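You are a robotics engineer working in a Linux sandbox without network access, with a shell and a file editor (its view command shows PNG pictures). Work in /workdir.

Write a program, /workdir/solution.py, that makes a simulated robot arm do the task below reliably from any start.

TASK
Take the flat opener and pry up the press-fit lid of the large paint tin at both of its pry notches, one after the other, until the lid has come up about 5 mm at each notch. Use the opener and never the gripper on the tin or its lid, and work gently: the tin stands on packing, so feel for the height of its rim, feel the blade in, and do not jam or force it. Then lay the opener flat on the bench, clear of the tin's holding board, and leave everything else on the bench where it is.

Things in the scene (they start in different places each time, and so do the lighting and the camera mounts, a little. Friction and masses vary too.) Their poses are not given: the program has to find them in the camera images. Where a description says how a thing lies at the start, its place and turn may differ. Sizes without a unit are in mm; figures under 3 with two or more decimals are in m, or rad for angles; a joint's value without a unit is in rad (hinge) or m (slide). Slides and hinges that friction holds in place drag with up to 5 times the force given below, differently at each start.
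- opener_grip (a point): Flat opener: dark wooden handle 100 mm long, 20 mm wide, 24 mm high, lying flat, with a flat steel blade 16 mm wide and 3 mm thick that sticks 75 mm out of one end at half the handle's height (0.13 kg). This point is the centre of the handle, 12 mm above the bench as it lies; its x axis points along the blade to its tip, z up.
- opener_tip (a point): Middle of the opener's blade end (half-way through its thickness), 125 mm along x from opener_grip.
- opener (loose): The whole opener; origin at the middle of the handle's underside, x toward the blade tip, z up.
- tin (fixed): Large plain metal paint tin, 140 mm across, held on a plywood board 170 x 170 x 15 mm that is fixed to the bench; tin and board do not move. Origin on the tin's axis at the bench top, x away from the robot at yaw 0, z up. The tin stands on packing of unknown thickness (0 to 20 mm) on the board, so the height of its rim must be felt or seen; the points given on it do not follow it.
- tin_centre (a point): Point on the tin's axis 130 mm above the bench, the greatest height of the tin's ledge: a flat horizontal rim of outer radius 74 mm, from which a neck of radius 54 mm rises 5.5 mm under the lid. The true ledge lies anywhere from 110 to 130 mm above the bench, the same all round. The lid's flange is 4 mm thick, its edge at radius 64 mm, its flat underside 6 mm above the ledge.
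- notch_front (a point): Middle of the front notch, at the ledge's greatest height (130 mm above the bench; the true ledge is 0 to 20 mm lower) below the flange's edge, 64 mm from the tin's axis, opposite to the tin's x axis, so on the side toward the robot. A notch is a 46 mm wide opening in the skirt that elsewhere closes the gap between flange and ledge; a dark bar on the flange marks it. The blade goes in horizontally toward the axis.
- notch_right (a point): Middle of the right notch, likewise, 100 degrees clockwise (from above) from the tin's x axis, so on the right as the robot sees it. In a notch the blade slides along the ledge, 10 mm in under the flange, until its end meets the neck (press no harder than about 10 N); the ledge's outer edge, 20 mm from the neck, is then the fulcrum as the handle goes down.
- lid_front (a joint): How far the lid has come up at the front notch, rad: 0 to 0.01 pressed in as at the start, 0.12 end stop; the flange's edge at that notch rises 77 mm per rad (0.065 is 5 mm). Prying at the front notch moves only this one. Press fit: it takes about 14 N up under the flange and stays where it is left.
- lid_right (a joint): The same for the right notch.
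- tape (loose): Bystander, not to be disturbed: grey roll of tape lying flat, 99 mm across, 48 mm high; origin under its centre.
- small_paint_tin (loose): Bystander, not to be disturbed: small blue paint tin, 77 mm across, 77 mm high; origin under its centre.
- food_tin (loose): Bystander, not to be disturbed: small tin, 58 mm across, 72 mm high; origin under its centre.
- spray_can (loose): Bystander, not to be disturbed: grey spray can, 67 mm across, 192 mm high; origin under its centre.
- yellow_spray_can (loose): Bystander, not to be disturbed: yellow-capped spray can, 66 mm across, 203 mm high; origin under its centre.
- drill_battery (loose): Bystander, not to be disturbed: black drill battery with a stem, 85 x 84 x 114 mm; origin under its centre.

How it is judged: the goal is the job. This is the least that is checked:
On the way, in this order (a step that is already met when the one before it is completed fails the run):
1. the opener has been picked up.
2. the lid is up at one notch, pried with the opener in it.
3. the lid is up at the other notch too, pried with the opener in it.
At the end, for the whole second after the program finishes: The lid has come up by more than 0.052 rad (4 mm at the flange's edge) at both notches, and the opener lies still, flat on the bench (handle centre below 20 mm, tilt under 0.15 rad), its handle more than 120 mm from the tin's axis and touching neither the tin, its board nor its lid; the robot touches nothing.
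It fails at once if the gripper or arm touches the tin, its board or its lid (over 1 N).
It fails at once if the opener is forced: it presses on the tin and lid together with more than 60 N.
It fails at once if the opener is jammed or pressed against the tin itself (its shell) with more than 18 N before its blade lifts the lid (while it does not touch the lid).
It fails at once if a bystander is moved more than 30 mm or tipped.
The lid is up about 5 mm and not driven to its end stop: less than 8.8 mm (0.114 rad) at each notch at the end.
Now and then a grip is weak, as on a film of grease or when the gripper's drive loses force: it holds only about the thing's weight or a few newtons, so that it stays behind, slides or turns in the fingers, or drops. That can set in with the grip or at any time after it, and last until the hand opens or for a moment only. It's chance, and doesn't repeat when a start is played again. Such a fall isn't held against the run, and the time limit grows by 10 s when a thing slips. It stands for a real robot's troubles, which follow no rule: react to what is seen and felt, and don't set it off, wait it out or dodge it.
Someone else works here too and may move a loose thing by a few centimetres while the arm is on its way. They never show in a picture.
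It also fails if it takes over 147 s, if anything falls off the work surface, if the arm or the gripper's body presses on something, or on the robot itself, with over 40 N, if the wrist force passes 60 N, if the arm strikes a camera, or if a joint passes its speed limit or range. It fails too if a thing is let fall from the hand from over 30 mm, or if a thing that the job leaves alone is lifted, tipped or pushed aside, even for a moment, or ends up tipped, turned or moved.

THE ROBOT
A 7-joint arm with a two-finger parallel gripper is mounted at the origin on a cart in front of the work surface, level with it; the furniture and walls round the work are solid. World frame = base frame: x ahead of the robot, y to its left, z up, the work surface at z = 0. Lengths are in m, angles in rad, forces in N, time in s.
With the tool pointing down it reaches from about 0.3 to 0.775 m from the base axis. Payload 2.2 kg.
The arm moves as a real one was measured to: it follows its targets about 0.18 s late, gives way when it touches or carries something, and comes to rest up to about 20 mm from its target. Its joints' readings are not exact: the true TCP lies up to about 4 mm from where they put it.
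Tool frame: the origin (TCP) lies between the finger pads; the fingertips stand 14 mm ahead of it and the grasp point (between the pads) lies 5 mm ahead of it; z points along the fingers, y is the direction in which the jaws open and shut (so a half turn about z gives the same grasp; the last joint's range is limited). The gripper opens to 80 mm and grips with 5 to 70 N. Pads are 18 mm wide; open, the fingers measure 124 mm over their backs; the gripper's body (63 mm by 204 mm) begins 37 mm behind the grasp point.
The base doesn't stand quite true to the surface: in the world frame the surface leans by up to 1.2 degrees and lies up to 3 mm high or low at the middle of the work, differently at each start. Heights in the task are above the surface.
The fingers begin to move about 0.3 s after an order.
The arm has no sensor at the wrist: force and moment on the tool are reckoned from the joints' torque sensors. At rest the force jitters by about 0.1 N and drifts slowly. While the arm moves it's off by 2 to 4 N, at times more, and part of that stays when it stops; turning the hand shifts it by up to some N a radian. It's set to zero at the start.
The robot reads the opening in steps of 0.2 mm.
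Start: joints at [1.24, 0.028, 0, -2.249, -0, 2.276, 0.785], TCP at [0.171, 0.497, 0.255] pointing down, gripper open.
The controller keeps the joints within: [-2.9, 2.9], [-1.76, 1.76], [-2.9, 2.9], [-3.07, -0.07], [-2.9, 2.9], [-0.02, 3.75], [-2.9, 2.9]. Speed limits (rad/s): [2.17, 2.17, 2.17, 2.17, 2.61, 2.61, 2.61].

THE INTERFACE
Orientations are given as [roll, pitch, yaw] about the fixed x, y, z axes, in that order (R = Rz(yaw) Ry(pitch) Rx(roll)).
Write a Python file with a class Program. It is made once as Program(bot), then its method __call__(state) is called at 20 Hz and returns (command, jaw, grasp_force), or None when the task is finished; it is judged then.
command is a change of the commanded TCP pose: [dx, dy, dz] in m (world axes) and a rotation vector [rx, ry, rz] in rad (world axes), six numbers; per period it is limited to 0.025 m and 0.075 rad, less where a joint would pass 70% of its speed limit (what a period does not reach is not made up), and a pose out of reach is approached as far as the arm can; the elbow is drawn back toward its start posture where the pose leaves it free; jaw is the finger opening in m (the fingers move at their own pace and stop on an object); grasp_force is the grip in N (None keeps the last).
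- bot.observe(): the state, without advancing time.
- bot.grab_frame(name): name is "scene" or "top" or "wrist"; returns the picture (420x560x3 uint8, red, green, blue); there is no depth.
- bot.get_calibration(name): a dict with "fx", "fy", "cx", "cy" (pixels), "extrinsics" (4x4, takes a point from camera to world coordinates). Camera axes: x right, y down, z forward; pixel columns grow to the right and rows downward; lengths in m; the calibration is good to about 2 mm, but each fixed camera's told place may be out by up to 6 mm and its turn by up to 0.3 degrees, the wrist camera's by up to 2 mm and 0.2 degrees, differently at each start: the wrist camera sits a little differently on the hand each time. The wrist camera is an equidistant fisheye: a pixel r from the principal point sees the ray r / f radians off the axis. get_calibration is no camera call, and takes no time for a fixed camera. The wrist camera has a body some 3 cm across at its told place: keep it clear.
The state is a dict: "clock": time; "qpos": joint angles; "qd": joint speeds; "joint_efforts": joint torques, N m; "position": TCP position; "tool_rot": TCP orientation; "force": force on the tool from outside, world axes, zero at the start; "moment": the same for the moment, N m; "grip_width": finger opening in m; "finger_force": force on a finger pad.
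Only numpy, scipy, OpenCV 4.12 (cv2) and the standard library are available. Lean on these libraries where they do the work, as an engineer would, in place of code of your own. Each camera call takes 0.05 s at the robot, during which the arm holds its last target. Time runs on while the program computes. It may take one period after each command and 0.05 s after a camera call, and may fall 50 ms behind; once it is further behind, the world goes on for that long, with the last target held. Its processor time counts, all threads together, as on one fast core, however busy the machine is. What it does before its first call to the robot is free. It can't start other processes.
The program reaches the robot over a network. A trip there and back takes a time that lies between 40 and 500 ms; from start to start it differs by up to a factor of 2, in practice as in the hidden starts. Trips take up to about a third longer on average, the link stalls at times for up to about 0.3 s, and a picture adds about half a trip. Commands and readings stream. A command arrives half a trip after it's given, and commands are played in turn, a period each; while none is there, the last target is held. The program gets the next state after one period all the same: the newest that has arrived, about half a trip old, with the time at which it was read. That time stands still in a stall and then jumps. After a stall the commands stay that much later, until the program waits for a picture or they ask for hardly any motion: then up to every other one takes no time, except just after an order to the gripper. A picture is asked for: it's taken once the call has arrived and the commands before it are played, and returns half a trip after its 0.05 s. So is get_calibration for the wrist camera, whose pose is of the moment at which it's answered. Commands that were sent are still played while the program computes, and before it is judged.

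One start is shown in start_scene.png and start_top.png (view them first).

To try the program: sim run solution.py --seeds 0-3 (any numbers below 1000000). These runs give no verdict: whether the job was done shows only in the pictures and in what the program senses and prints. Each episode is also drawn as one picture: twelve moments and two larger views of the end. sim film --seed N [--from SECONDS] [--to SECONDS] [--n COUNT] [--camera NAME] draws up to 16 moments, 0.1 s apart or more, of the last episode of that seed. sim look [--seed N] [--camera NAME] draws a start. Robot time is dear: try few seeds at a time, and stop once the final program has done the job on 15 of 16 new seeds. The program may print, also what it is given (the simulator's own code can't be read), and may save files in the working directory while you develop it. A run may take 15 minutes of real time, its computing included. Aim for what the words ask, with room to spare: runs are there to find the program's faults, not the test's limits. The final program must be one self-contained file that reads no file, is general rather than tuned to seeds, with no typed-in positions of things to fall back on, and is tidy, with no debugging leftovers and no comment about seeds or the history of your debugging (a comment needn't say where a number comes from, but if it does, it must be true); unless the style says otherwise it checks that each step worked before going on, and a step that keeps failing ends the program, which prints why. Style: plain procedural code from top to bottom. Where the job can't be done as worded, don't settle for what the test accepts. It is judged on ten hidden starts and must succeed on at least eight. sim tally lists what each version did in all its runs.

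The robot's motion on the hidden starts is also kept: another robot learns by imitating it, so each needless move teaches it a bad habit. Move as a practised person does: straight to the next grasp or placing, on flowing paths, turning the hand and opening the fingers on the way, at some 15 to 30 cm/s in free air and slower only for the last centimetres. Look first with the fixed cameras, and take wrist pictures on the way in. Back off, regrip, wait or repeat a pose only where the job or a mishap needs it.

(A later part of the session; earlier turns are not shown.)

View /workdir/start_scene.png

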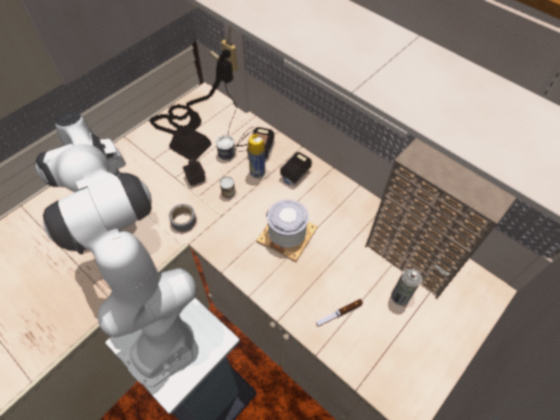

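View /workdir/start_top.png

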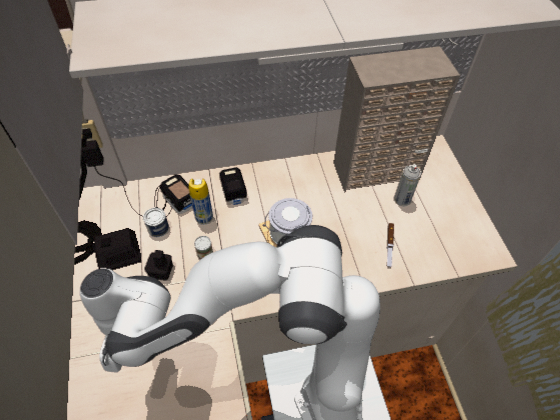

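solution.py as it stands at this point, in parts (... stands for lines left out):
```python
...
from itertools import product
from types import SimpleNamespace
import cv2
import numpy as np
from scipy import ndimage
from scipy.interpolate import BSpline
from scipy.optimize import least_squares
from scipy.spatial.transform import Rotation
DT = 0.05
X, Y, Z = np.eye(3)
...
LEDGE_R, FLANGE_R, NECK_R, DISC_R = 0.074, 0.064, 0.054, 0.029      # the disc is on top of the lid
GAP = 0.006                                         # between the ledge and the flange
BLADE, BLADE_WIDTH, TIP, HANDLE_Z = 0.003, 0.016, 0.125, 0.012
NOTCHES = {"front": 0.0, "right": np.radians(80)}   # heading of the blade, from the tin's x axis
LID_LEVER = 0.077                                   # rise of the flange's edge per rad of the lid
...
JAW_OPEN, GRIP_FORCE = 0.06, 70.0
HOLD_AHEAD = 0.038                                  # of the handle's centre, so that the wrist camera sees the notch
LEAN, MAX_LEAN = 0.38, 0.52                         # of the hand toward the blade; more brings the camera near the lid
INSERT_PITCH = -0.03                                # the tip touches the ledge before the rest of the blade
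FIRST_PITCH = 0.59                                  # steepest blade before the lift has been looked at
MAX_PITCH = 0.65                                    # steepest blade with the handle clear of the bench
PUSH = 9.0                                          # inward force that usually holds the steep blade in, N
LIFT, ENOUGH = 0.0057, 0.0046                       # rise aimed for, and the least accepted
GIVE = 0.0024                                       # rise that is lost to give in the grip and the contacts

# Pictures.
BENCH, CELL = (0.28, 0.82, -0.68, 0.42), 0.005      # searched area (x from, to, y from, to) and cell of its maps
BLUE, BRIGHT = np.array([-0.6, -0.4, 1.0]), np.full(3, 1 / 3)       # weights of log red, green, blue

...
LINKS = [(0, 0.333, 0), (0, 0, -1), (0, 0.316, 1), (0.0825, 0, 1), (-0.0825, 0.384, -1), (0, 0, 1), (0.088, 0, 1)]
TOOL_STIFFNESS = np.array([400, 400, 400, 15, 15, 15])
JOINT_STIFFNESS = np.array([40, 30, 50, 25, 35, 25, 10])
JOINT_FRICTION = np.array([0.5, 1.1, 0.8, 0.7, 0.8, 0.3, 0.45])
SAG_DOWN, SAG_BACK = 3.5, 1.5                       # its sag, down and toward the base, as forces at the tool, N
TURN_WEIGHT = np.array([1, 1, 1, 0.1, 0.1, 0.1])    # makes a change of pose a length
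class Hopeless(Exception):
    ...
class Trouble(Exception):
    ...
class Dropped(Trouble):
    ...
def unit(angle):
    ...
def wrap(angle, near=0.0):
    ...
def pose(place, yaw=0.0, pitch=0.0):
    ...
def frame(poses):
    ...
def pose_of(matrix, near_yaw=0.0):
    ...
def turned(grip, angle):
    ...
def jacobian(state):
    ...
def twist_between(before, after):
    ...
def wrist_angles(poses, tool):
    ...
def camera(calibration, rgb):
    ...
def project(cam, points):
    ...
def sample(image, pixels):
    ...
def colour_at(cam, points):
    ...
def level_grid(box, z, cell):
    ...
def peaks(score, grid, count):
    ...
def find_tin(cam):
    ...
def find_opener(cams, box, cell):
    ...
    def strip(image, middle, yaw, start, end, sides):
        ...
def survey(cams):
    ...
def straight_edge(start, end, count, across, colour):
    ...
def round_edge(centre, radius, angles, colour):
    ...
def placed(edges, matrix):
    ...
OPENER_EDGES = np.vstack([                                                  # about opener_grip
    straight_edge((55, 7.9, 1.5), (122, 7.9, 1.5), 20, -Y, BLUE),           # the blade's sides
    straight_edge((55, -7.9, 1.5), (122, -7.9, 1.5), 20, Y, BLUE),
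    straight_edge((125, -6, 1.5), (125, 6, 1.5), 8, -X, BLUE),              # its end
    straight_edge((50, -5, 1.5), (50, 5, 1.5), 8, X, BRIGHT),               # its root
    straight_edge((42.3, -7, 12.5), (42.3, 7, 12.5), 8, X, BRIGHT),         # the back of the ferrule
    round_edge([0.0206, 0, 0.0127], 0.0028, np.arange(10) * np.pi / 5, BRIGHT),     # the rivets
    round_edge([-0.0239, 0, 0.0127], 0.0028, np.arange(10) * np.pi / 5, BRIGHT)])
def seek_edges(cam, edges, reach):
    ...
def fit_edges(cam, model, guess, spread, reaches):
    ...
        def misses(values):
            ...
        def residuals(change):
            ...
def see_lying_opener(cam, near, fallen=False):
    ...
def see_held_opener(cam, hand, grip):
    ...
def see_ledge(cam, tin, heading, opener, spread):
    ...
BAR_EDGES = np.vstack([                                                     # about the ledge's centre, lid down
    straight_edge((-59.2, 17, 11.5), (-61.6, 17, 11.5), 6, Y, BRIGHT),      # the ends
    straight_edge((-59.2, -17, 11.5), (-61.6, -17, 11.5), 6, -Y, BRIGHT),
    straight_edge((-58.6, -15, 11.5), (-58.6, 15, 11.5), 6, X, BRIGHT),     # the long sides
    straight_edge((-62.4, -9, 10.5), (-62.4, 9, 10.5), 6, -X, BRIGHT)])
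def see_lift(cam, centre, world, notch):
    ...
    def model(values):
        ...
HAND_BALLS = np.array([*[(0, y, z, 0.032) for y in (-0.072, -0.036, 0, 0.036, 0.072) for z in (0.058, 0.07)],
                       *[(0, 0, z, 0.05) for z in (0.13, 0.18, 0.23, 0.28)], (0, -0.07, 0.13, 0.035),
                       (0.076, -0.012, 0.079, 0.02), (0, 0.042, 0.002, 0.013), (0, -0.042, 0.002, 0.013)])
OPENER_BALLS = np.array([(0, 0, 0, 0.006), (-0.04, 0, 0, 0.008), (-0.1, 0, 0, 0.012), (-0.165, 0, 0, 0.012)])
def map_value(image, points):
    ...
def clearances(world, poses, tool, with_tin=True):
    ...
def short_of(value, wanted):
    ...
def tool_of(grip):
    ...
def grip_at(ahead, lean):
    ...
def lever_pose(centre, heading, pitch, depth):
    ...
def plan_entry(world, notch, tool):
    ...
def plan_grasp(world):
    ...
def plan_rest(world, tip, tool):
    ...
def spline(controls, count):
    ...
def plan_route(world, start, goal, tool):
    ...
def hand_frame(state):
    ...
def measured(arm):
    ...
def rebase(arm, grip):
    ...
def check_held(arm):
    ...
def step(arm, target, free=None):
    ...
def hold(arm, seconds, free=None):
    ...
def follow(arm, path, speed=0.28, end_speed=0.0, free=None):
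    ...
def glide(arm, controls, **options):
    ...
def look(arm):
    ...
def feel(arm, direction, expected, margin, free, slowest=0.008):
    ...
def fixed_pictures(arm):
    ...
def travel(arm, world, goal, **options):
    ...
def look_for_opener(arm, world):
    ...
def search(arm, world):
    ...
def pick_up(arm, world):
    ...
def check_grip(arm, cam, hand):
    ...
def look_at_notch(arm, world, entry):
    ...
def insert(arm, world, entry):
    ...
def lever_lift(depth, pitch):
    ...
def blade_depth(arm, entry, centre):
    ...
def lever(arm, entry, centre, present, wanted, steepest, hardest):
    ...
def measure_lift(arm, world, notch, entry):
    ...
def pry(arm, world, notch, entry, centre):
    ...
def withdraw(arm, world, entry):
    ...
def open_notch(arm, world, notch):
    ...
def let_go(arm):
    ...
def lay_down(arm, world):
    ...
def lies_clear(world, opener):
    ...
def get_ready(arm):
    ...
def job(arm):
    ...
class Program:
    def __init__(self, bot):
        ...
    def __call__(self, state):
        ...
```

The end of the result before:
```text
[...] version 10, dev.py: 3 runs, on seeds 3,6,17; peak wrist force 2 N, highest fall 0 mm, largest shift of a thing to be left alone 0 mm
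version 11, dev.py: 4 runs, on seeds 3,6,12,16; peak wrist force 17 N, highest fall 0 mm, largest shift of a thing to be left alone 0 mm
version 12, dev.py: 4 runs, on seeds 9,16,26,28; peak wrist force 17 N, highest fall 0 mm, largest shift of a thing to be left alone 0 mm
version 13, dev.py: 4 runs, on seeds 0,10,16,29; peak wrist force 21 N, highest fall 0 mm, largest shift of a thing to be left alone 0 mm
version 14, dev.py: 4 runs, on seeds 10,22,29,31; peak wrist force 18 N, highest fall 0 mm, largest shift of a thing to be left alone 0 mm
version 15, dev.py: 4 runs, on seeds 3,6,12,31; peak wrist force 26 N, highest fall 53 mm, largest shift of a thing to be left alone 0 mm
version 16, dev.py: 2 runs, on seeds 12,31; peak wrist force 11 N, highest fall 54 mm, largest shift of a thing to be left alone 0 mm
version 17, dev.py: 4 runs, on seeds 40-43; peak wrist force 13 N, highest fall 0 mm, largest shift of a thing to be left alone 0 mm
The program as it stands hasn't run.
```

```bash
cd /workdir && sed -i 's/^LIFT, ENOUGH = 0.0057, 0.0046 /LIFT, ENOUGH = 0.0058, 0.0048 /' solution.py && grep -n "^LIFT" solution.py && cp solution.py keep2.py && sim run solution.py --seeds 100-103
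```

```text
36:LIFT, ENOUGH = 0.0058, 0.0048                       # rise aimed for, and the least accepted
seed 100: ran (47.23 s, 0.44 s of it while the program computed)
  peaks (forces smoothed over 0.04 s; joint_speed as a share of its limit): {'wrist_N': 11.41, 'joint_speed': 0.54}
  printed:
    Done. The lid is up by 5.8 mm (front), 6.0 mm (right)
seed 101: ran (73.85 s, 0.68 s of it while the program computed)
  peaks (forces smoothed over 0.04 s; joint_speed as a share of its limit): {'wrist_N': 12.02, 'joint_speed': 0.53}
  printed:
    At 17.3 s: the blade missed the ledge.
    At 19.5 s: the opener has slipped in the fingers.
    At 31.3 s: the opener has left the fingers.
    Done. The lid is up by 5.6 mm (front), 5.7 mm (right)
seed 102: ran (48.27 s, 0.41 s of it while the program computed)
  peaks (forces smoothed over 0.04 s; joint_speed as a share of its limit): {'wrist_N': 8.44, 'joint_speed': 0.53}; upsets: ['opener was moved 26 mm at 5.1 s']
  printed:
    Done. The lid is up by 5.7 mm (front), 5.4 mm (right)
seed 103: ran (46.7 s, 0.4 s of it while the program computed)
  peaks (forces smoothed over 0.04 s; joint_speed as a share of its limit): {'wrist_N': 9.8, 'joint_speed': 0.54}; upsets: ['opener was moved 18 mm at 4.8 s']
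  printed:
    Done. The lid is up by 5.3 mm (front), 5.7 mm (right)
seed 100 drawn, picture: /workdir/pics/film_80_100.png
seed 101 drawn, picture: /workdir/pics/film_80_101.png
seed 102 drawn, picture: /workdir/pics/film_80_102.png
seed 103 drawn, picture: /workdir/pics/film_80_103.png
4 run
```

View /workdir/pics/film_80_101.png

View /workdir/pics/film_80_102.png

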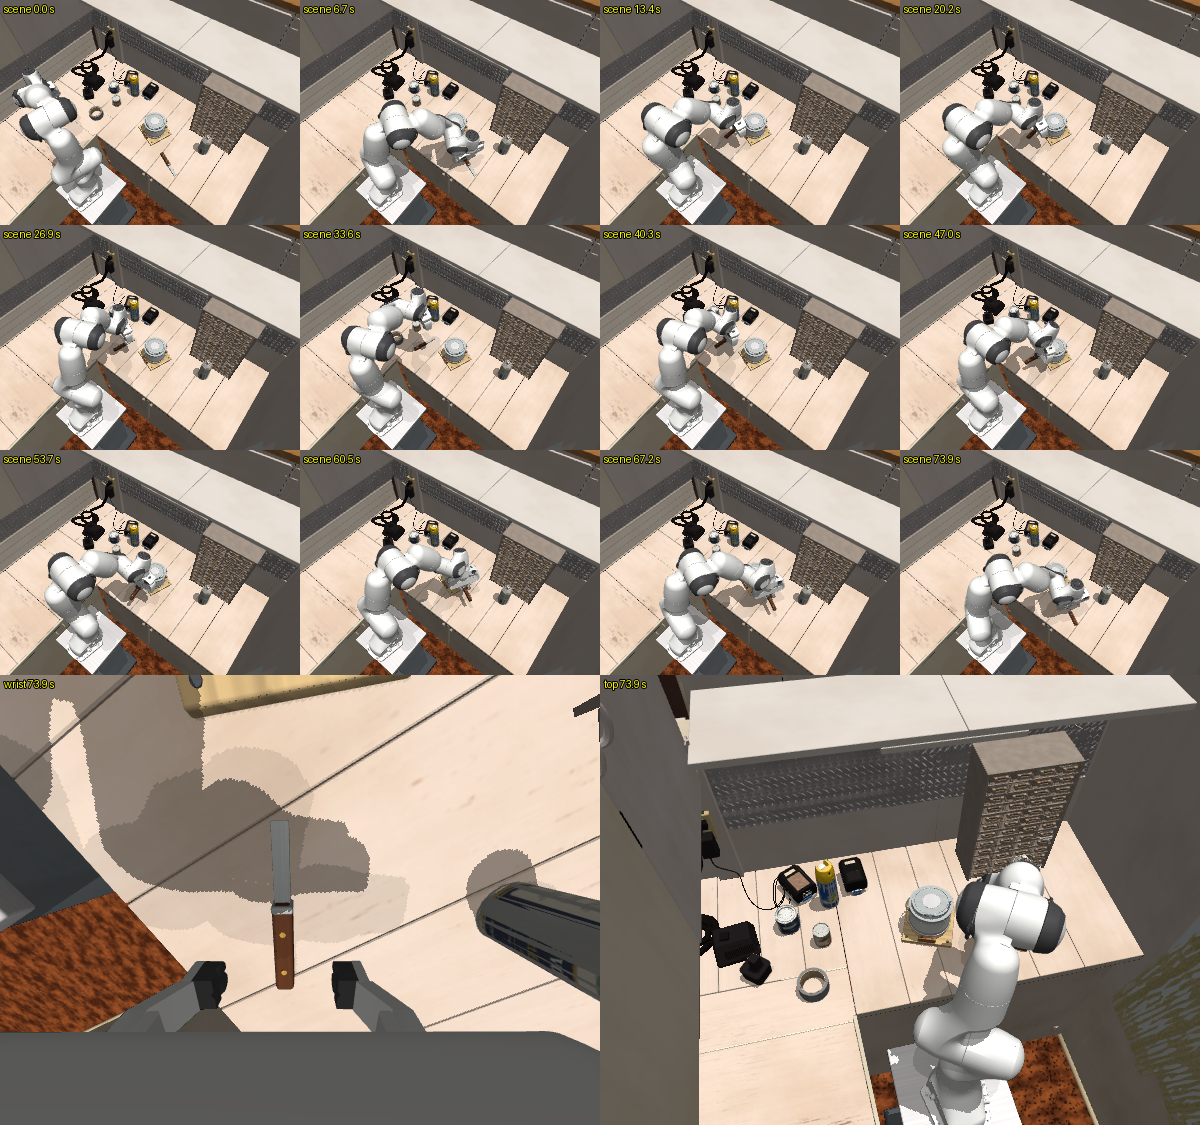

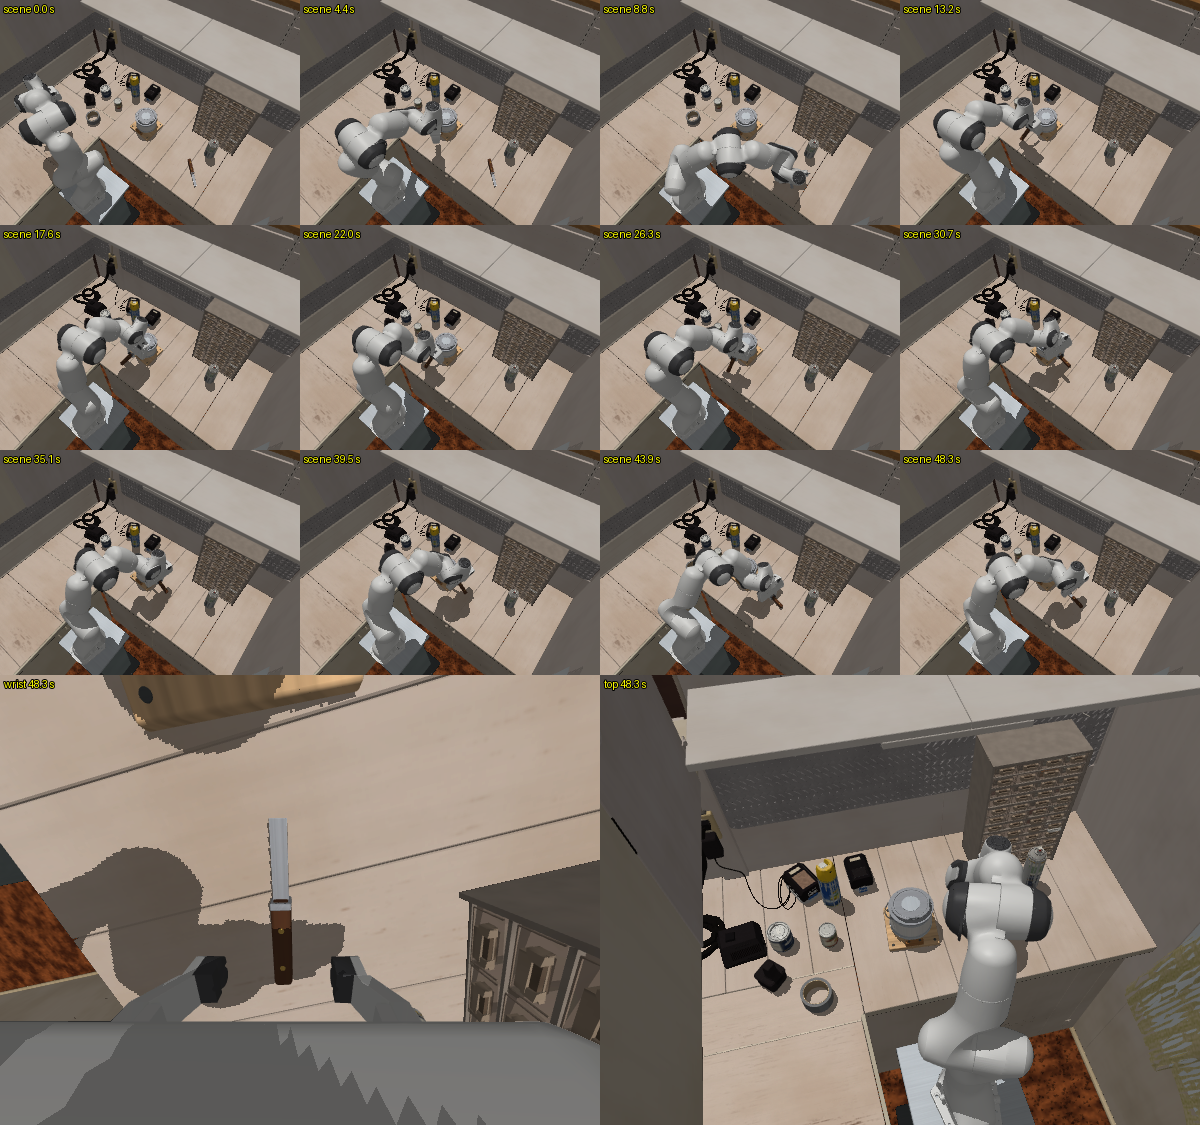

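```bash
cd /workdir && sim film --seed 101 --from 15 --to 32 --n 16 --camera wrist; sim tally | tail -2
```

```text
picture: /workdir/pics/part_2_101.png
version 17, dev.py: 4 runs, on seeds 40-43; peak wrist force 13 N, highest fall 0 mm, largest shift of a thing to be left alone 0 mm
version 18, solution.py as it stands: 4 runs, on seeds 100-103; peak wrist force 12 N, highest fall 0 mm, largest shift of a thing to be left alone 0 mm
```

View /workdir/pics/part_2_101.png

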